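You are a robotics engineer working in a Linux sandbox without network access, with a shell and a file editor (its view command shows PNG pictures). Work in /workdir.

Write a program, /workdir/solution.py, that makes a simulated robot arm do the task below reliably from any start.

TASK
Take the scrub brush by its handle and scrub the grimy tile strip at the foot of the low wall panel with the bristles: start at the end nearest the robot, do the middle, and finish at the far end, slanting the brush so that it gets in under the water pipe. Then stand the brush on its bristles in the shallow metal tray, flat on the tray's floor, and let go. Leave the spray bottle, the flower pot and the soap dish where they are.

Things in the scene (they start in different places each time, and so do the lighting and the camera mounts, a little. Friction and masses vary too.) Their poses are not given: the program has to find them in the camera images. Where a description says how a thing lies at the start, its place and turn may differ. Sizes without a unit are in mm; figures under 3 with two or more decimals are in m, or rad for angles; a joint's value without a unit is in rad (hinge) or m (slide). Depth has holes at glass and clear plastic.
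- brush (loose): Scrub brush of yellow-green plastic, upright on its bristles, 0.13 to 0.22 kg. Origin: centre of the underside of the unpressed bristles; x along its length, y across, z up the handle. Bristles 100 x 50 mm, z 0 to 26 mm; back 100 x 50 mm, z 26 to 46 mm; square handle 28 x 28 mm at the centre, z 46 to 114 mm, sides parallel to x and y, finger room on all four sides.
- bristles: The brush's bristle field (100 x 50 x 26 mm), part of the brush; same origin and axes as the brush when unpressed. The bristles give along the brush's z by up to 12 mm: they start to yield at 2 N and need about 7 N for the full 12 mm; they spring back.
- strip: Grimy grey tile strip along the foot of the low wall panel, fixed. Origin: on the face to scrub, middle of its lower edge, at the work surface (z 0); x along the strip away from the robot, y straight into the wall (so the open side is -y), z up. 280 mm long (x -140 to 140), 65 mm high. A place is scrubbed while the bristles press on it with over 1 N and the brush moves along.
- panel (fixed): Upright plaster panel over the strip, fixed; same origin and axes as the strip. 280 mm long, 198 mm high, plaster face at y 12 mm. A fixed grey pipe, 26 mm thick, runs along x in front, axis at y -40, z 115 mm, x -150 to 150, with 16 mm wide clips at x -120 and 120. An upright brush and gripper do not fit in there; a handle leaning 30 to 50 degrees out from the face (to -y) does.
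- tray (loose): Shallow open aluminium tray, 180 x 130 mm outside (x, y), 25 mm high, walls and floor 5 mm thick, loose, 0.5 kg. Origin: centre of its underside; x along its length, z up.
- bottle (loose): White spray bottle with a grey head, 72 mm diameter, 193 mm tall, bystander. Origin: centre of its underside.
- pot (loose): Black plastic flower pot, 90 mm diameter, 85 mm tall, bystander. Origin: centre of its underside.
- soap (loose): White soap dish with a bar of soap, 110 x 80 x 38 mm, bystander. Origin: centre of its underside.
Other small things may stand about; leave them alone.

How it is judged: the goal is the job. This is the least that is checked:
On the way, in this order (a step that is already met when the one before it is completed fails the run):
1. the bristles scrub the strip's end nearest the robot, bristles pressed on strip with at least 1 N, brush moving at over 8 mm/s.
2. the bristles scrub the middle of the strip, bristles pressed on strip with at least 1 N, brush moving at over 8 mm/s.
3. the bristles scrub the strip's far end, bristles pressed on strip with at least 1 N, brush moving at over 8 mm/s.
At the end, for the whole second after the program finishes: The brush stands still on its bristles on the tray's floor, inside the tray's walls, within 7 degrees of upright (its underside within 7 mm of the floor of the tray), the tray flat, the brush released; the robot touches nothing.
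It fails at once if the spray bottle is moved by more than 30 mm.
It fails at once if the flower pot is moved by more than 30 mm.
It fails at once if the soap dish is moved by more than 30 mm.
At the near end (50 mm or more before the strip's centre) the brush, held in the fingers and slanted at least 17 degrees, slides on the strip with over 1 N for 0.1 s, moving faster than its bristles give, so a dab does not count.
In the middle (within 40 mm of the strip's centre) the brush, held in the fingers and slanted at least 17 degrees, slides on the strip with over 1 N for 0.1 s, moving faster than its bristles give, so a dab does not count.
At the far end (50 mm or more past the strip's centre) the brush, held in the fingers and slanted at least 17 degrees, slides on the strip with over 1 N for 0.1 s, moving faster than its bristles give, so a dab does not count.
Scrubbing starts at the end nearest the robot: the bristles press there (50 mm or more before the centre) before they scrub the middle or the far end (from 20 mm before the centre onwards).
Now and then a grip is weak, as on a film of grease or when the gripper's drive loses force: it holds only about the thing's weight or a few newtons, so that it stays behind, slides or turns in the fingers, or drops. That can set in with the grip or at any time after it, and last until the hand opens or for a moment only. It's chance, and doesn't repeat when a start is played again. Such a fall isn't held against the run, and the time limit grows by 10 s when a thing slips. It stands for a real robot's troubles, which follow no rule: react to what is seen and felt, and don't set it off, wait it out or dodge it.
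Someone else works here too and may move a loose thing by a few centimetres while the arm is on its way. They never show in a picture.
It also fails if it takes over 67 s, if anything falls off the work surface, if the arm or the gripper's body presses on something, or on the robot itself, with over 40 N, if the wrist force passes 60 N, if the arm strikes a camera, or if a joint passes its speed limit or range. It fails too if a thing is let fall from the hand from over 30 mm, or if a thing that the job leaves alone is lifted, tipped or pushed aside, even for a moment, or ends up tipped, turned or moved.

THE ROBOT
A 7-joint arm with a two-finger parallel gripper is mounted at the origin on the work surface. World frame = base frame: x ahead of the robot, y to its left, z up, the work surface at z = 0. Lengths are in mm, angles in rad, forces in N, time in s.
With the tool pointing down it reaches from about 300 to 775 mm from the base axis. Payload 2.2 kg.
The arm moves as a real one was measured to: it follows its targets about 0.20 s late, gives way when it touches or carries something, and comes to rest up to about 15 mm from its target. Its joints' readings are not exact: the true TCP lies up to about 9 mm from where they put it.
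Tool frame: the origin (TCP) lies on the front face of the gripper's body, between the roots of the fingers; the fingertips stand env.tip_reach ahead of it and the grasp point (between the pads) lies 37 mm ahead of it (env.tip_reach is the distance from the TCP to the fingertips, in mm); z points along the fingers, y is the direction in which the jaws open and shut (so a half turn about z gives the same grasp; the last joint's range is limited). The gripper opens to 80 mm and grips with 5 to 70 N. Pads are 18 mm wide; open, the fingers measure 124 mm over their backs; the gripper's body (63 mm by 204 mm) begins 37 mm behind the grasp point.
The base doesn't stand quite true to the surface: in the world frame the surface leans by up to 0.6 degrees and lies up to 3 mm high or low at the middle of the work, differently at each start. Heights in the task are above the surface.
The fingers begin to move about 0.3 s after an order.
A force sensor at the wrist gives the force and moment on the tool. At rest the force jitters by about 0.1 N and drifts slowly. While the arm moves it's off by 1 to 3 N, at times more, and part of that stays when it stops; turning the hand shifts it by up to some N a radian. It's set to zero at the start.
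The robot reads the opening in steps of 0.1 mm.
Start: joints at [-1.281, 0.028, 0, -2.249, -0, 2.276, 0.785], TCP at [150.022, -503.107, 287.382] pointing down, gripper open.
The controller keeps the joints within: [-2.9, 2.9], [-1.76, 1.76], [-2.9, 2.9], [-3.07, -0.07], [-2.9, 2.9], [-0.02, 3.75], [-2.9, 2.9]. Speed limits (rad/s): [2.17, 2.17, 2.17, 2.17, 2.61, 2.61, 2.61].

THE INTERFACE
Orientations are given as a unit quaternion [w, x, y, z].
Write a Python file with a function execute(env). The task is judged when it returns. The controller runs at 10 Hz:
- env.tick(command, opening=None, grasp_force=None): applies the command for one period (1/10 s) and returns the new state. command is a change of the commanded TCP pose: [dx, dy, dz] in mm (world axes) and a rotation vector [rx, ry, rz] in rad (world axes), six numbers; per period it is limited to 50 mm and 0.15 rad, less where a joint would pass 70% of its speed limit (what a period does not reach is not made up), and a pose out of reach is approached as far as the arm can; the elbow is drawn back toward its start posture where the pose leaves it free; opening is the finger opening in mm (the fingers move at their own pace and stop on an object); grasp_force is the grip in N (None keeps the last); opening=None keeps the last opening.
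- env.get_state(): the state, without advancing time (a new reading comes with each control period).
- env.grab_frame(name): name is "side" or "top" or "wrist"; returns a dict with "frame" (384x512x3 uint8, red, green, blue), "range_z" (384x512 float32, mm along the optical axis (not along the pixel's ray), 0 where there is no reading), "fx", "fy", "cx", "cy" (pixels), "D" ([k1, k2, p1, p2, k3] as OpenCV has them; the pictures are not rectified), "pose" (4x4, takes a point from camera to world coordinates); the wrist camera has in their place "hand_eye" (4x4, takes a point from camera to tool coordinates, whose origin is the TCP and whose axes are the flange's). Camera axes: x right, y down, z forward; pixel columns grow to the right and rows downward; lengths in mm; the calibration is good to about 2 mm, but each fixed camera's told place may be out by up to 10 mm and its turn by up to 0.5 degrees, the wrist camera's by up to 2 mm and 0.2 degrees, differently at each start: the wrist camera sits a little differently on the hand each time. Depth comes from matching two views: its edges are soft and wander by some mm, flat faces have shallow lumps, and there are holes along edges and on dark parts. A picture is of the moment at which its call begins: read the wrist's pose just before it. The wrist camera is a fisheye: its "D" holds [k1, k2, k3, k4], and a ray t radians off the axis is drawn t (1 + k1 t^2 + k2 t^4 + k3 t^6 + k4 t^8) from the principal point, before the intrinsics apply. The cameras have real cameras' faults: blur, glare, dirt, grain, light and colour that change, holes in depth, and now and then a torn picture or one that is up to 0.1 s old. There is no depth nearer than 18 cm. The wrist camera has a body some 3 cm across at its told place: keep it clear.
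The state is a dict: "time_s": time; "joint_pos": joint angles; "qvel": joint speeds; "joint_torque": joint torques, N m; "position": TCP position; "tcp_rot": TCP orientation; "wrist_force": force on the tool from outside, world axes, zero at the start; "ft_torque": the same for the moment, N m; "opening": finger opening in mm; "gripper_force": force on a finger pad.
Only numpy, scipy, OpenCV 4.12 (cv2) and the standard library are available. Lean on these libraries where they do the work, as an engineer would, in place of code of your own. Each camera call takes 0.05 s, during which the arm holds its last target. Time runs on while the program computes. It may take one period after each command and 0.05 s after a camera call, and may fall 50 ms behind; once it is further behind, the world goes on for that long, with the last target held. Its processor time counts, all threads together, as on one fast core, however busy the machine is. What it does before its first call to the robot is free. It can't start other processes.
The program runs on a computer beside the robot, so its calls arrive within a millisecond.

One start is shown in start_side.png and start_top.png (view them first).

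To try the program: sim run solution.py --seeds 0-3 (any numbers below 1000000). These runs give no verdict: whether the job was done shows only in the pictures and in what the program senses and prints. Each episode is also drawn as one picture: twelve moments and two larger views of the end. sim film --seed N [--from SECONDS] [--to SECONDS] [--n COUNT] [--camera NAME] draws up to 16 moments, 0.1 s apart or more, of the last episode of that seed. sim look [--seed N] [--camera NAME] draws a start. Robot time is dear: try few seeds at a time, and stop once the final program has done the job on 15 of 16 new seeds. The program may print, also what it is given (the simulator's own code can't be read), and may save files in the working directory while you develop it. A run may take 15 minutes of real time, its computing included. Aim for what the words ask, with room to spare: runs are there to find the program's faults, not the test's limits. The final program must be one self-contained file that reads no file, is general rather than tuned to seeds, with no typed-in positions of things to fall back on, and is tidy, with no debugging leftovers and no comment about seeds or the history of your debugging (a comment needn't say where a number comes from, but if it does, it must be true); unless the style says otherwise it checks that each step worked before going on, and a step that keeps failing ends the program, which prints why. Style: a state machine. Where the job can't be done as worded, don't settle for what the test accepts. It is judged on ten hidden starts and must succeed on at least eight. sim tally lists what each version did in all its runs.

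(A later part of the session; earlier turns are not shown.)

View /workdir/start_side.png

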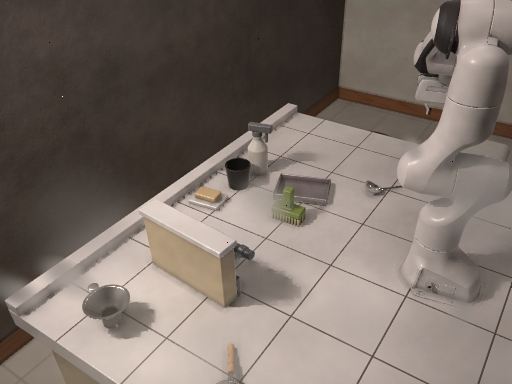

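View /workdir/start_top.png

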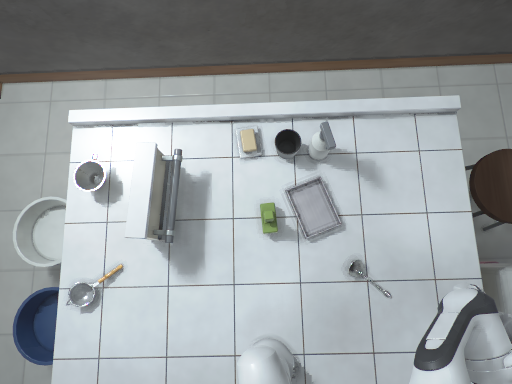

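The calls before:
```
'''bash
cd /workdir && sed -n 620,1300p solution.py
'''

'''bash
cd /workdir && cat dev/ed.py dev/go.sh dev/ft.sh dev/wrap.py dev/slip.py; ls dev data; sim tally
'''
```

```text
                gap = min(gap, self.room(pose, held))
                if gap <= best[0]:
                    break
            if gap > best[0] and reachable(way):
                best = gap, way
                if gap >= wanted:
                    break
        if best[0] < min(wanted, TIGHT) - 4 or self.room(goal, held) < 0:
            raise StepFailed("there is no clear way for the hand")
        return best[1]


# ------------------------------------------------------------------ motion

class Arm:
    """Follows poses, trimming away the arm's sag and friction by feedback on its readings."""

    def __init__(self, env):
        self.env = env
        self.state = env.get_state()
        self.posture = np.array(self.state["joint_pos"])
        self.goal = self.sent = self.tool
        self.trim = np.zeros(6)
        self.history = [(-np.inf, self.goal)]
        self.forces = [np.zeros(3)] * 3
        self.rays = {}
        self.hand_eye = None
        self.watch = None

    @property
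    def tool(self):
        pose = shift(*self.state["position"])
        pose[:3, :3] = Rotation.from_quat(np.roll(self.state["tcp_rot"], -1)).as_matrix()
        return pose

    def force(self, periods=2):
        return np.mean(self.forces[-periods:], axis=0)

    def joints_through(self, poses):
        return follow(np.array(self.state["joint_pos"]), self.posture, poses)

    def picture(self, name):
        self.state = self.env.get_state()
        shot = self.env.grab_frame(name)
        if name not in self.rays:
            self.rays[name] = pixel_rays(shot, fisheye=name == "wrist")
        if name == "wrist":
            self.hand_eye = shot["hand_eye"]
        return Picture(shot, self.tool @ self.hand_eye if name == "wrist" else shot["pose"], self.rays[name])

    def step(self, goal, yielding=None, limit=BUMP_FORCE, **gripper):
        """One period toward the goal. There is no trimming along the yielding direction."""
        now = self.state["time_s"]
        error = np.mean([difference(next(pose for time, pose in reversed(self.history) if time <= now - age),
                                    self.tool) for age in (LAG + 0.02, LAG + 0.12)], axis=0)
        if yielding is not None:
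            error[:3] -= yielding * (yielding @ error[:3])
        self.trim += 0.25 / (1 + span(difference(goal, self.goal)) / 8) * error
        self.trim = np.clip(self.trim, *np.outer((-1, 1), [70] * 3 + [0.4] * 3))
        target = displaced(goal, self.trim)
        self.state = self.env.tick(difference(target, self.sent), **gripper)
        self.goal, self.sent = goal, target
        self.history = self.history[-8:] + [(self.state["time_s"] - PERIOD, goal)]
        self.forces = self.forces[-4:] + [np.array(self.state["wrist_force"])]
        if np.linalg.norm(self.forces[-1]) > limit:
            raise StepFailed("the hand has run into something")
        if self.watch:
            self.watch()

    def stop(self):
        """Give up the goal for the place where the arm is."""
        self.goal = self.tool
        self.history = [(-np.inf, self.goal)]

    def wait(self, periods, **options):
        for _ in range(periods):
            self.step(self.goal, **options)

    def settle(self, tolerance):
        """Wait until the arm is near its goal and still enough for a picture."""
        for _ in range(12):
            before = self.tool
            self.wait(1)
            if span(difference(self.goal, self.tool), 100) < tolerance and span(difference(self.tool, before), 150) < 2:
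                return
        if span(difference(self.goal, self.tool), 100) > 12:
            raise StepFailed("the arm does not get to its goal")

    def move(self, waypoints, speed=250.0, **options):
        """Smoothly through the waypoints at about the given mean speed, or slower where a joint needs it."""
        waypoints = [self.goal] + list(waypoints)
        poses = sampled(waypoints, 30)
        times = np.full(len(poses) - 1, (length(waypoints) + 1) / speed / (len(poses) - 1))
        track = self.joints_through(poses)
        if track is not None:
            times = np.maximum(times, np.pi / 2 * (np.abs(np.diff(track, axis=0)) / JOINT_SPEED).max(axis=1))
        phases = np.linspace(0, np.pi, int((times.sum() + 0.3) / PERIOD) + 1)[1:]
        fractions = np.interp(times.sum() * (1 - np.cos(phases)) / 2, np.r_[0, np.cumsum(times)],
                              np.linspace(0, 1, len(poses)))
        for pose in along(waypoints, fractions):
            self.step(pose, **options)

    def touch(self, direction, travel, speed=35.0):
        """Advance until something resists; return the tool's pose there and the force before."""
        rest, start = self.force(3), self.goal[:3, 3]
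        for _ in range(int((travel + 30) / (speed * PERIOD))):
            self.step(shift(*(direction * speed * PERIOD)) @ self.goal, yielding=direction)
            if (rest - self.force()) @ direction > TOUCH_FORCE:
                return self.tool, rest
            if (self.tool[:3, 3] - start) @ direction > travel:
                break
        raise StepFailed("nothing was felt where it should be")


# ------------------------------------------------------------ state machine

class State(Enum):
    SURVEY = auto()         # top camera: panel, tray, brush, bystanders
    MEASURE = auto()        # wrist camera: the panel, exactly
    LOCATE = auto()         # wrist camera: how the brush stands or lies
    PICK = auto()
    ENTER = auto()          # slant the brush and bring it in under the pipe
    SCRUB = auto()
    LEAVE = auto()
    PLACE = auto()
    CHECK = auto()
    RECOVER = auto()        # after a slip or a bump: get clear, with or without the brush
    SET_DOWN = auto()       # stand the brush on the surface, for a fresh grip
    DONE = auto()


class Job:
    """Each state is the method of the same name, and returns the next state."""

    def __init__(self, env):
        self.arm = Arm(env)
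        self.scene = None
        self.brush = None           # where the brush was last known to be
        self.grip = None
        self.held = None            # the brush's pose in the tool frame, while it is held
        self.seen_held = None       # the same as the wrist camera showed it after gripping
        self.watched = 0
        self.slipped = False        # in the present grip
        self.strokes = {}           # for each grip that can scrub, where its stroke ends
        self.rest_force = None      # wrist force just before the bristles met the strip
        self.scrubbed = False

    def run(self):
        state, failures = State.SURVEY, Counter()
        while state is not State.DONE:
            self.say(state.name)
            try:
                state = getattr(self, state.name.lower())()
            except Impossible as reason:
                self.say(f"Giving up: {reason}.")
                return
            except StepFailed as reason:
                self.say(f"{state.name} failed: {reason}")
                self.arm.watch = None
                self.arm.stop()
                self.slipped |= isinstance(reason, Slipped)
                failures[state] += 1
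                if failures[state] >= MAX_TRIES:
                    self.say(f"Giving up: {state.name} has failed {MAX_TRIES} times.")
                    self.arm.wait(1, limit=np.inf)
                    return
                if state not in (State.SURVEY, State.MEASURE):
                    state = State.RECOVER
        self.say("Done: the strip is scrubbed and the brush stands in the tray.")

    def say(self, text):
        print(f"{self.arm.state['time_s']:5.1f} s  {text}")

    def onward(self):
        """The state that comes next, with the brush in the hand."""
        if self.scrubbed:
            return State.PLACE
        return State.ENTER if self.grip in SCRUB_GRIPS else State.SET_DOWN

    # -- states

    def survey(self):
        pictures = [self.arm.picture("top") for _ in range(3)]
        points = np.vstack([self.levelled(picture).cloud() for picture in pictures])
        heights = HeightMap(points, (500, 0), 560)
        panel = fit_panel(points, find_panel(heights))
        tray, match = find_tray(HeightMap(points, (500, 0), 460), range(-90, 90, 8), (9, 22), 2.5)
        if match < 0.55:
            raise StepFailed("the tray is not to be seen")
        self.brush = self.search()
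        self.arm.picture("wrist")
        bystanders = find_bystanders(heights, panel, tray, self.brush[:3, 3])
        self.scene = Scene(panel, tray, bystanders, self.arm.hand_eye, self.arm.env.tip_reach)
        return State.MEASURE

    def measure(self):
        self.travel(self.scene.panel @ shift(-75, -190, 335) @ turn("x", 180), speed=300)
        self.arm.settle(10)
        points = self.look().cloud(stride=2)
        self.scene.register(fit_panel(points, self.scene.panel), points)
        ends = {grip: self.scene.stroke_end(grip) for grip in SCRUB_GRIPS}
        self.strokes = {grip: end for grip, end in ends.items() if end is not None}
        if not self.strokes:
            raise Impossible("the brush cannot reach the strip's far end without touching what stands there")
        return State.LOCATE

    def locate(self):
        """The first look is from where the hand is, if that is high enough; the next from above the brush."""
        for attempt in range(3):
            if attempt or self.arm.tool[2, 3] < 250:
                self.travel(self.viewpoint(keep_turn=not attempt))
                self.arm.settle(10)
            try:
                sighting = self.sight_brush(self.look())
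            except StepFailed:
                self.brush = self.search()
                continue
            self.brush = sighting.resting(self.scene.floor)
            if sighting.agrees(self.brush, 0.6):
                return State.CHECK if self.scrubbed else State.PICK
        raise StepFailed("the brush's pose is not clear from the pictures")

    def pick(self):
        arm = self.arm
        self.grip, self.brush = self.choose_grip()
        hand = hand_on_brush(self.grip)
        self.travel(self.brush @ hand @ shift(z=-STANDOFF), opening=OPEN)
        arm.settle(7)
        for _ in range(3):
            if self.track_brush() < 12:
                break
            self.travel(self.brush @ hand @ shift(z=-STANDOFF))
            arm.settle(7)
        for _ in range(3):
            if self.scene.room(self.brush @ hand) < TIGHT / 2:
                raise StepFailed("the brush has been moved to where this grip has no room")
            arm.move([self.brush @ hand], speed=110, limit=12)
            arm.settle(3.5)
            moved = self.track_brush()
            if moved > 15:
                raise StepFailed("the brush has been moved")
            if span(difference(self.brush @ hand, arm.tool), 40) < 5:
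                break
        self.close()
        arm.move([shift(z=32) @ arm.goal], speed=80)
        return self.onward()

    def enter(self):
        """Feel for the surface, to get the height right, and then for the strip."""
        arm, scene, grip = self.arm, self.scene, self.grip
        up, inward = scene.panel[:3, 2], scene.panel[:3, 1]
        self.travel(self.holding(scene.at_strip(grip, -STROKE_END, ENTRY_GAP, 13)), speed=190)
        arm.settle(6)
        self.check_grip()
        contact, _ = arm.touch(-up, 32)
        floor = lowest(contact @ self.held, BRUSH) + 1.5
        if abs(floor - scene.floor) > 18:
            raise StepFailed(f"the bristles met the surface {floor - scene.floor:.0f} mm from where they should")
        scene.floor = floor
        arm.stop()
        arm.move([self.holding(scene.at_strip(grip, -STROKE_END, gap, height))
                  for gap, height in ((ENTRY_GAP - 4, SCRUB_GAP + 3), (13, SCRUB_GAP))], speed=80)
        arm.settle(4.5)
        contact, self.rest_force = arm.touch(inward, 30, speed=25)
        if abs(self.strip_gap(contact)) > 12:
            raise StepFailed(f"the brush was stopped {self.strip_gap(contact):.0f} mm before the strip")
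        return State.SCRUB

    def scrub(self):
        """One stroke from the near end to the far end, at a steady force on the strip."""
        arm, panel = self.arm, self.scene.panel
        forward, inward = panel[:3, 0], panel[:3, 1]
        distance_to_go = self.strokes[self.grip] + STROKE_END
        periods = int(distance_to_go / (SCRUB_SPEED * PERIOD))
        first_gap, pressed = self.strip_gap(arm.tool), []
        for advance in [0.0] * 3 + [distance_to_go / periods] * periods + [0.0] * 3:
            force = (self.rest_force - arm.force()) @ inward
            push = np.clip(0.2 * (SCRUB_FORCE - force), -1.5, 1.0)
            arm.step(shift(*(advance * forward + push * inward)) @ arm.goal, yielding=inward)
            if abs(self.strip_gap(arm.tool) - first_gap + 2) > 10:
                raise StepFailed("the brush has lost the strip")
            pressed.append(((inv(panel) @ arm.tool @ self.held)[0, 3], force))
        self.check_grip()
        places, forces = np.array(pressed).T
        for name, low, high in (("near end", -STROKE_END + 5, -55), ("middle", -35, 35), ("far end", 52, np.inf)):
            zone = forces[(places > low) & (places < high)]
            if len(zone) < 3 or np.median(zone) < SCRUB_FORCE / 2:
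                raise StepFailed(f"the bristles did not press on the {name}")
        self.say(f"the brush's centre went from {places[0]:.0f} to {places[-1]:.0f} mm, "
                 f"pressing with {np.median(forces):.1f} N")
        self.scrubbed = True
        return State.LEAVE

    def leave(self):
        self.back_out()
        return State.PLACE

    def place(self):
        arm = self.arm
        self.travel(self.tray_viewpoint(self.best_stand(self.tray_stands())), speed=230)
        arm.settle(10)
        self.track_tray()
        stand = self.best_stand(self.tray_stands())
        self.travel(shift(z=RIM_CLEARANCE) @ self.holding(stand), speed=170)
        arm.settle(8)
        self.put_down(stand)
        return State.LOCATE

    def check(self):
        self.track_tray()
        return State.DONE if self.in_tray(self.brush) else State.PICK

    def recover(self):
        arm = self.arm
        if self.held is not None:
            self.brush = arm.tool @ self.held
            arm.wait(2, limit=50)
        if self.held is None or not self.has_handle():
            self.held = None
            self.withdraw()
            return State.LOCATE
        arm.watch = self.watch_fingers
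        if self.under_pipe():
            self.back_out(limit=50)
        self.slipped = self.slipped or self.has_moved()
        if self.slipped:
            self.held = self.seen_held = self.see_held(search=True)
        arm.watch = self.watch_grip
        over_tray = np.linalg.norm((arm.tool @ self.held - self.scene.tray)[:2, 3]) < 120
        return State.SET_DOWN if self.slipped and not (self.scrubbed and over_tray) else self.onward()

    def set_down(self):
        stand = self.best_stand(self.free_stands())
        self.travel(shift(z=14) @ self.holding(stand), speed=190)
        self.arm.settle(7)
        self.put_down(stand)
        return State.PICK

    # -- looking

    def look(self):
        """A wrist picture, levelled on the surface; notes the surface's height."""
        for _ in range(3):
            picture = self.arm.picture("wrist")
            floor = picture.level(self.arm.tool[:3, 3], 300)
            if floor is not None:
                self.scene.floor = floor
                break
        return picture

    @staticmethod
    def levelled(picture):
        """A fixed camera's picture, with the surface level and at height zero."""
        camera = picture.pose[:3, 3]
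        centre = camera - picture.pose[:3, 2] * camera[2] / picture.pose[2, 2]
        height = picture.level(centre, 400)
        if height is None:
            raise StepFailed("the work surface is not to be seen")
        picture.pose = shift(z=-height) @ picture.pose
        return picture

    @staticmethod
    def sight_brush(picture, with_depth=True):
        mask = picture.brush_mask()
        sighting = None if mask is None else BrushSighting(picture, mask)
        if sighting is None or (with_depth and len(sighting.points) < 10):
            raise StepFailed("the brush is not to be seen")
        return sighting

    def search(self):
        """Rough place of the brush from a fixed camera, or else the last one known."""
        for name in ("top", "side"):
            try:
                return shift(*np.median(self.sight_brush(self.arm.picture(name)).points[:, :2], axis=0))
            except StepFailed:
                continue
        if self.brush is None:
            raise StepFailed("the brush is not to be seen")
        return self.brush

    def viewpoint(self, keep_turn):
        """Tool pose, pointing down, from which the wrist camera sees the brush from clear of the pipe."""
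        panel = self.scene.panel
        x, y, _ = transform(inv(panel), self.brush[:3, 3])
        y = min(y, -150) if abs(x) < 220 and y < 0 else y
        yaw = heading(inv(panel) @ self.arm.goal) if keep_turn else 0
        return panel @ shift(x, y, 265) @ turn("z", yaw) @ shift(x=-10) @ turn("x", 180)

    def tray_viewpoint(self, stand):
        """Tool pose, pointing down, from which the wrist camera has depth on the tray past the brush."""
        above = shift(*self.scene.tray[:3, 3]) @ turn("z", heading(self.holding(stand)))
        poses = [above @ shift(-back, 0, height) @ turn("x", 180)
                 for height in (210, 260, 330) for back in (55, 25)]
        return next((pose for pose in poses if self.scene.room(pose, self.held) >= ROOM), poses[-1])

    def track_brush(self):
        """Update the pose of the resting brush from close by; return how far its handle was out."""
        for _ in range(3):
            sighting = self.sight_brush(self.look(), with_depth=False)
            pose = sighting.adjust(self.brush, (50, 50, 0.5, 0.5, 0.5, 30), 40)[0]
            if sighting.agrees(pose, 0.5):
                handle = (0, 0, self.grip.height)
                moved = np.linalg.norm(transform(pose, handle) - transform(self.brush, handle))
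                self.brush = pose
                return moved
            if sighting.agrees(self.brush, 0.25):
                return 0.0
        raise StepFailed("the brush is not where it was")

    def track_tray(self):
        """Update the tray's pose, which may be some way from where it was."""
        old = self.scene.tray
        for _ in range(3):
            points = self.look().cloud() - (0, 0, self.scene.floor)
            yaws = heading(old) + np.arange(-32, 33, 4)
            tray, match = find_tray(HeightMap(points, old[:3, 3], 200), yaws, (14, 27), 2.5)
            if match > 0.55:
                self.scene.tray = shift(z=self.scene.floor) @ tray
                return
        raise StepFailed("the tray is not where it was")

    def in_tray(self, brush):
        footprint = transform(inv(self.scene.tray) @ brush, corners((BRISTLES,)))
        return (tilt(brush) < 6 and brush[2, 3] - self.scene.floor < TRAY_WALL + 7
                and (np.abs(footprint[:, :2]) < np.subtract(TRAY.half[:2], TRAY_WALL - 2)).all())

    # -- holding

    def holding(self, brush):
        return brush @ inv(self.held)

    def strip_gap(self, tool):
        """From the held brush's bristles, unpressed, to the strip's face."""
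        return -transform(inv(self.scene.panel) @ tool @ self.held, (0, BRISTLES.half[1], 0))[1]

    def has_handle(self):
        return abs(self.arm.state["opening"] - HANDLE_WIDTH) < 8

    def close(self):
        arm = self.arm
        for _ in range(16):
            arm.wait(1, opening=0, grasp_force=GRIP_FORCE)
            if arm.state["opening"] < HANDLE_WIDTH + 3 and arm.state["gripper_force"] > GRIP_FORCE / 2:
                break
        arm.wait(1)
        if not self.has_handle():
            raise StepFailed("the fingers did not close on the handle")
        # The pads centre the handle and square it to themselves; the rest stays as it was seen.
        planned, seen = inv(hand_on_brush(self.grip)), inv(arm.tool) @ self.brush
        handle = (0, 0, self.grip.height)
        offset = transform(seen, handle) - transform(planned, handle)
        self.held = shift(offset[0], 0, offset[2]) @ planned
        self.seen_held, self.slipped = self.held, False
        self.seen_held = self.see_held()
        arm.watch = self.watch_grip

    def under_pipe(self):
        return transform(inv(self.scene.panel) @ self.arm.tool, self.held[:3, 3])[1] > -ENTRY_GAP

    def sight_held(self):
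        """The brush's outline in the wrist camera, in the tool frame."""
        for _ in range(2):
            picture = self.arm.picture("wrist")
            picture.pose = self.arm.hand_eye
            mask = picture.brush_mask()
            if mask is not None:
                return BrushSighting(picture, mask)
        raise Slipped("the brush is not to be seen in the hand")

    def see_held(self, search=False):
        """The brush's pose in the tool frame."""
        sighting, pads = self.sight_held(), shift(z=GRASP_POINT)
        spread = (8, 3, 12, 2, 40, 2) if search else (4, 2, 10, 1, 15, 1)
        fits = [refine(sighting.residuals, pads @ turn("y", swing) @ inv(pads) @ self.seen_held, pads, spread)
                for swing in ((0, -25, 25, -50, 50) if search else (0,))]
        return min(fits, key=lambda fit: fit[1])[0]

    def has_moved(self):
        """Whether a picture shows the brush elsewhere in the fingers than after gripping."""
        if self.under_pipe():
            # The pipe hides much of the brush, so only what shows outside its old outline counts.
            return self.sight_held().strays(self.seen_held) > 0.15
        seen, handle = self.see_held(), (0, 0, self.grip.height)
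        slid = np.linalg.norm(transform(seen, handle) - transform(self.seen_held, handle))
        return slid > 7 or np.degrees(np.linalg.norm(difference(seen, self.seen_held)[3:])) > 7

    def check_grip(self):
        if self.has_moved() and self.has_moved():
            raise Slipped("the brush has slid or turned in the fingers")

    def watch_fingers(self):
        if not self.has_handle():
            raise Slipped("the brush has left the fingers")

    def watch_grip(self):
        self.watch_fingers()
        if self.arm.state["gripper_force"] < GRIP_FORCE / 4 and not self.slipped:
            raise Slipped("the grip has lost its force")
        self.watched += 1
        if self.watched % 5 == 0:
            self.check_grip()

    # -- choosing

    def choose_grip(self):
        """A grip, and the brush's pose (either way round) to which it refers."""
        return self.scrub_grip() if tilt(self.brush) < 15 and not self.scrubbed else self.righting_grip()

    def good_grips(self):
        """The grips whose strokes are nearly the longest, in order of preference."""
        longest = max(self.strokes.values())
        return [grip for grip, end in self.strokes.items() if end >= longest - 10]

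    def scrub_grip(self):
        """A grip to scrub with or, if none fits where the brush stands, one to move it with."""
        scene = self.scene
        for wanted, grip in product((1.5 * TIGHT, TIGHT), self.good_grips()):
            hand = hand_on_brush(grip)
            stroke = [scene.at_strip(grip, x, gap) @ hand
                      for x, gap in ((-STROKE_END, ENTRY_GAP), (-STROKE_END, 0), (self.strokes[grip], 0))]
            for brush in sorted((self.brush, self.brush @ turn("z", 180)), key=lambda pose: -pose[0, 0]):
                if scene.room(brush @ hand) >= wanted and self.reaches([brush @ hand] + stroke):
                    return grip, brush
        return self.righting_grip()

    def righting_grip(self):
        """A grip from above in which the brush can be stood on its bristles."""
        options = []
        for grip in RIGHTING_GRIPS:
            grasp = self.brush @ hand_on_brush(grip)
            slope = 180 - tilt(grasp)
            if slope < 60 and lowest(grasp, self.scene.fingers(OPEN)) > self.scene.floor - 2:
                gap = min(self.scene.room(grasp @ shift(z=-back)) for back in (0, STANDOFF))
                if gap >= TIGHT / 2:
                    swing = np.degrees(np.linalg.norm(difference(grasp, self.arm.tool)[3:]))
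                    options.append((max(slope, abs(grip.lean)) + 0.2 * swing - 2 * min(gap, ROOM), grip, grasp))
        for _, grip, grasp in sorted(options, key=lambda option: option[0]):
            if self.reaches([grasp]):
                return grip, self.brush
        raise StepFailed("the handle is out of the hand's reach")

    def tray_stands(self):
        """Poses on the tray's floor, the ones with most room to the walls first."""
        for (x, yaw), flip in product(((0, 0), (-18, 0), (18, 0), (0, 20), (0, -20), (0, 45), (0, -45), (0, 90)),
                                      (0, 180)):
            yield abs(x) + abs(yaw), self.scene.tray @ shift(x, 0, TRAY_WALL) @ turn("z", yaw + flip)

    def free_stands(self):
        """Poses on bare surface near the brush, with room for the next grip."""
        scene, brush = self.scene, self.arm.tool @ self.held
        next_hand = hand_on_brush(self.good_grips()[0])
        steps = sorted(product(range(-180, 181, 30), repeat=2), key=lambda step: np.hypot(*step))
        found = 0
        for dx, dy in steps:
            spot = shift(brush[0, 3] + dx, brush[1, 3] + dy, scene.floor)
            if not (380 < np.linalg.norm(spot[:2, 3]) < 680 and scene.room(spot @ next_hand) > ROOM
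                    and distance(transform(inv(scene.tray), spot[None, :3, 3]), (TRAY,))[0] > 70):
                continue
            for yaw in range(-90, 90, 15):
                stand = spot @ turn("z", heading(scene.panel) + yaw)
                if scene.room(stand @ next_hand) > ROOM:
                    yield from ((np.hypot(dx, dy) / 3 + abs(yaw) / 3, stand @ turn("z", flip)) for flip in (0, 180))
            found += 1
            if found == 4:
                return

    def best_stand(self, stands):
        """Of (penalty, pose) pairs, the best pose that the hand has room and reach for."""
        options = [(penalty + 0.4 * np.degrees(np.linalg.norm(difference(self.holding(stand), self.arm.tool)[3:])),
                    stand) for penalty, stand in stands]
        options.sort(key=lambda option: option[0])
        for wanted, (_, stand) in product((ROOM, TIGHT), options):
            tool = self.holding(stand)
            if (min(self.scene.room(shift(z=rise) @ tool, self.held, contact=True) for rise in (0, RIM_CLEARANCE))
                    >= wanted and self.reaches([tool])):
                return stand
        raise StepFailed("there is no room to stand the brush")

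    # -- moving

    def reaches(self, waypoints):
        track = self.arm.joints_through(sampled([self.arm.goal] + waypoints, 50))
        return track is not None and self.scene.wrist_is_clear(track[1:])

    def travel(self, goal, **options):
        self.arm.move(self.scene.route(self.arm.goal, goal, self.held, self.reaches), **options)

    def back_out(self, **options):
        """Off the strip and out from under the pipe."""
        hand = hand_on_brush(self.grip)
        x = (inv(self.scene.panel) @ self.arm.tool @ self.held)[0, 3]
        way = self.scene.way_out(self.grip, x, max(self.strip_gap(self.arm.tool), -4) + BACK_OFF)
        self.arm.stop()
        self.arm.move([way[0] @ hand], speed=60, **options)
        self.arm.move([pose @ hand for pose in way[1:]], speed=130, **options)

    def put_down(self, stand):
        """Lower the brush from above the stand until it rests, let go and lift the hand off it."""
        arm = self.arm
        height = (arm.goal @ self.held)[2, 3] - stand[2, 3]
        self.check_grip()
        arm.watch = self.watch_fingers
        contact, _ = arm.touch(np.array([0, 0, -1.0]), height + 18)
        if (contact @ self.held)[2, 3] - stand[2, 3] > 14 and stand[2, 3] > self.scene.floor + 2:
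            arm.stop()
            arm.move([shift(z=30) @ arm.goal], speed=100)
            raise StepFailed("the brush came down on the tray's rim")
        arm.stop()
        self.brush, self.held, arm.watch = stand, None, None
        self.release()
        arm.move([arm.goal @ shift(z=-STANDOFF)], speed=120)

    def release(self):
        for _ in range(15):
            self.arm.wait(1, opening=OPEN, limit=50)
            if self.arm.state["opening"] > OPEN - 28:
                return
        raise StepFailed("the fingers do not open")

    def withdraw(self):
        """Draw the empty hand back the way that has most room, and open it."""
        arm, scene = self.arm, self.scene
        back, up = -arm.goal[:3, 2], np.array([0, 0, 1.0])
        home = -np.r_[arm.goal[:2, 3], 0] / np.linalg.norm(arm.goal[:2, 3])
        if arm.state["opening"] > HANDLE_WIDTH - 8:
            self.release()
        ways = [[shift(*(step * STANDOFF / np.linalg.norm(step))) @ arm.goal]
                for step in (back, back + up, back + home, back + up + home, back + 2 * home)]
        way = max(ways, key=lambda way: sum(min(scene.room(pose), ROOM)
                                            for pose in along([arm.goal] + way, (0.3, 0.6, 1))))
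        arm.move(way, speed=120, limit=50)
        arm.wait(1, opening=OPEN)


def execute(env):
    Job(env).run()
```

```text
s=open('solution.py').read()
def rep(a,b):
    global s
    assert s.count(a)>=1,a
    s=s.replace(a,b)
def between(a,b,new):
    global s
    i=s.index(a);j=s.index(b,i);s=s[:i]+new+s[j:]
def save(): open('solution.py','w').write(s)
#!/bin/bash
cd /workdir; cat solution.py $2 dev/wrap.py > dev/logged.py; sim run dev/logged.py --seeds $1
#!/bin/bash
cd /workdir; (cat dev/fault.py; echo "FAULT=make_fault('$2',$3,'$4')") > dev/f.py; dev/go.sh $1 dev/f.py

# ---- dev wrapper
import pickle as _pk, os as _os
class _Env:
    def __init__(s,env): s.e=env;s.tip_reach=env.tip_reach;s.log=[];s.shots=[];s.job=None;s.t=0;s.fault=None
    def get_state(s):
        st=dict(s.e.get_state())
        if getattr(s,'spoof',None): s.spoof(st)
        return st
    def grab_frame(s,n):
        st=s.e.get_state();f=s.e.grab_frame(n);j=s.job
        g=dict(f)
        s.shots.append((n,st,g,s.cur,j.held,j.seen_held,j.brush));return f
    def tick(s,c,opening=None,grasp_force=None):
        if s.fault: c,opening,grasp_force=s.fault(s,c,opening,grasp_force)
        st=s.e.tick(c,opening=opening,grasp_force=grasp_force)
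        if getattr(s,'spoof',None): st=dict(st);s.spoof(st)
        s.log.append((s.cur,st,s.job.arm.goal,s.job.arm.trim.copy(),s.job.held));return st
def execute(env):
    np.set_printoptions(precision=1,suppress=True,linewidth=170)
    e=_Env(env);e.cur='';j=Job(e);e.job=j;e.fault=globals().get('FAULT');fits=[]
    for st in State:
        n=st.name.lower()
        if hasattr(j,n):
            def w(f=getattr(j,n),n=n): e.cur=n;e.since=len(e.log);return f()
            setattr(j,n,w)
    sh=j.see_held
    def see(**k):
        r=sh(**k);fits.append((j.arm.state['time_s'],e.cur,r,j.held,len(e.shots)-1));return r
    j.see_held=see
    try: j.run()
    finally:
        k=len([f for f in _os.listdir('data') if f[0]=='r'])
        sc=j.scene
        for i,sh_ in enumerate(e.shots):
            g=sh_[2];g['frame']=cv2.imencode('.jpg',g['frame'],[1,96,cv2.IMWRITE_JPEG_SAMPLING_FACTOR,cv2.IMWRITE_JPEG_SAMPLING_FACTOR_444])[1]
            g['range_z']=cv2.imencode('.png',(g['range_z']*4).clip(0,65000).astype(np.uint16))[1] if sh_[4] is None or sh_[3]=='place' or i%3==0 else None
        _pk.dump(dict(log=e.log,shots=e.shots,fits=fits,scene=None if sc is None else dict(panel=sc.panel,tray=sc.tray,bystanders=sc.bystanders,floor=sc.floor)),open(f'data/r{k}.pkl','wb'))
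        print('saved',k,j.grip,[(SCRUB_GRIPS.index(g),int(x)) for g,x in j.strokes.items()])
        if sc is not None:
            T=inv(sc.tray)@j.brush;print('brush in tray',T[:3,3],round(heading(T)),round(tilt(T),1))
import sys,time;sys.path.insert(0,'dev')
from show import *
pads=shift(z=GRASP_POINT)
for k in sys.argv[1:]:
    d=load(k);rays=pixel_rays([s[2] for s in d['shots'] if s[0]=='wrist'][0],True);ref=None;rows=[]
    def flush():
        if not rows:return
        a=np.array([r[1:] for r in rows if r[1]>=0]);u=[r[2] for r in rows if r[1]<0]
        print(k,f'{rows[0][0]:.0f}s first',first,'g',gs,'| max gain %.2f slid %.1f turn %.1f minmatch %.2f'%(a[:,0].max(),a[:,1].max(),a[:,2].max(),a[:,3].min()),'strays %.2f'%max(u,default=0),[(round(r[0],1),*np.round(r[1:4],2).tolist()) for r in rows if r[1]>.15 or (r[1]>=0 and (r[2]>6 or r[3]>6))][:4])
    for n,st,g,cur,held,seen,brush in d['shots']:
        if held is None:
            flush();rows=[];ref=None;continue
        p=Picture(g,g['hand_eye'],rays);m=p.brush_mask()
        if m is None:continue
        s=BrushSighting(p,m);s.points=s.points[:0]
        if ref is None:
            ref=refine(s.residuals,held,pads,(3,3,4,4,5,4))[0];first=np.r_[transform(ref,(0,0,94))-transform(held,(0,0,94)),vec(difference(ref,held))[3:]].round().astype(int);gs=round(st['gripper_force'])
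        if (inv(d['scene']['panel'])@tool(st)@held)[1,3]>-70: rows.append((st['time_s'],-1,s.strays(ref),0,0));continue
        B=refine(s.residuals,ref,pads,(4,2,10,1,15,1))[0]
        rows.append((st['time_s'],s.match(B)-s.match(ref),np.linalg.norm(transform(B,(0,0,94))-transform(ref,(0,0,94))),np.linalg.norm(vec(difference(B,ref))[3:]),s.match(B)))
    flush()
data:
p0.pkl
r0.pkl
r1.pkl
r10.pkl
r11.pkl
r12.pkl
r13.pkl
r14.pkl
r15.pkl
r16.pkl
r17.pkl
r18.pkl
r19.pkl
r2.pkl
r3.pkl
r4.pkl
r5.pkl
r6.pkl
r7.pkl
r8.pkl
r9.pkl
s1.pkl
s102.pkl
s108.pkl
s109.pkl
s11.pkl
s134.pkl
s137.pkl
s146.pkl
s148.pkl
s151.pkl
s152.pkl
s159.pkl
s164.pkl
s2.pkl
s21.pkl
s3.pkl
s4.pkl
s5.pkl
s6.pkl
s7.pkl
s8.pkl
s9.pkl

dev:
an.py
cal.py
cap.py
ed.py
f.py
fault.py
fl.py
ft.sh
go.sh
grips.py
grips2.py
grips3.py
grips4.py
kin.py
logged.py
mask.py
o_0.txt
o_12.txt
o_16.txt
o_7.txt
off.py
outside.py
probe.py
prof.py
rest.py
show.py
slip.py
t108.py
t21.py
tight.py
v2.py
v3.py
v4.py
v5.py
v6.py
view.py
wrap.py
versions 1-3: 12 runs
version 4, dev/logged.py: 1 runs, on seeds 3; peak wrist force 7 N, highest fall 0 mm, largest shift of a thing to be left alone 0 mm
version 5, dev/logged.py: 4 runs, on seeds 20-23; peak wrist force 8 N, highest fall 1 mm, largest shift of a thing to be left alone 4 mm
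version 6, dev/cap.py: 12 runs, on seeds 21,102,108-109,134,137,146,148,151-152,159,164; peak wrist force 0 N, highest fall 0 mm, largest shift of a thing to be left alone 0 mm
version 7, dev/logged.py: 4 runs, on seeds 22-23,102,108; peak wrist force 8 N, highest fall 0 mm, largest shift of a thing to be left alone 0 mm
version 8, dev/logged.py: 4 runs, on seeds 102,108,146,164; peak wrist force 7 N, highest fall 0 mm, largest shift of a thing to be left alone 0 mm
version 9, dev/logged.py: 1 runs, on seeds 30; peak wrist force 7 N, highest fall 1 mm, largest shift of a thing to be left alone 0 mm
version 10, dev/logged.py: 1 runs, on seeds 31; peak wrist force 8 N, highest fall 0 mm, largest shift of a thing to be left alone 0 mm
version 11, dev/logged.py: 1 runs, on seeds 32; peak wrist force 7 N, highest fall 52 mm, largest shift of a thing to be left alone 0 mm
version 12, dev/logged.py: 1 runs, on seeds 33; peak wrist force 2 N, highest fall 3 mm, largest shift of a thing to be left alone 0 mm
version 13, dev/logged.py: 1 runs, on seeds 30; peak wrist force 7 N, highest fall 2 mm, largest shift of a thing to be left alone 0 mm
version 14, dev/logged.py: 1 runs, on seeds 33; peak wrist force 2 N, highest fall 5 mm, largest shift of a thing to be left alone 0 mm
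version 15, dev/logged.py: 1 runs, on seeds 34; peak wrist force 6 N, highest fall 24 mm, largest shift of a thing to be left alone 0 mm
The program as it stands hasn't run.
```

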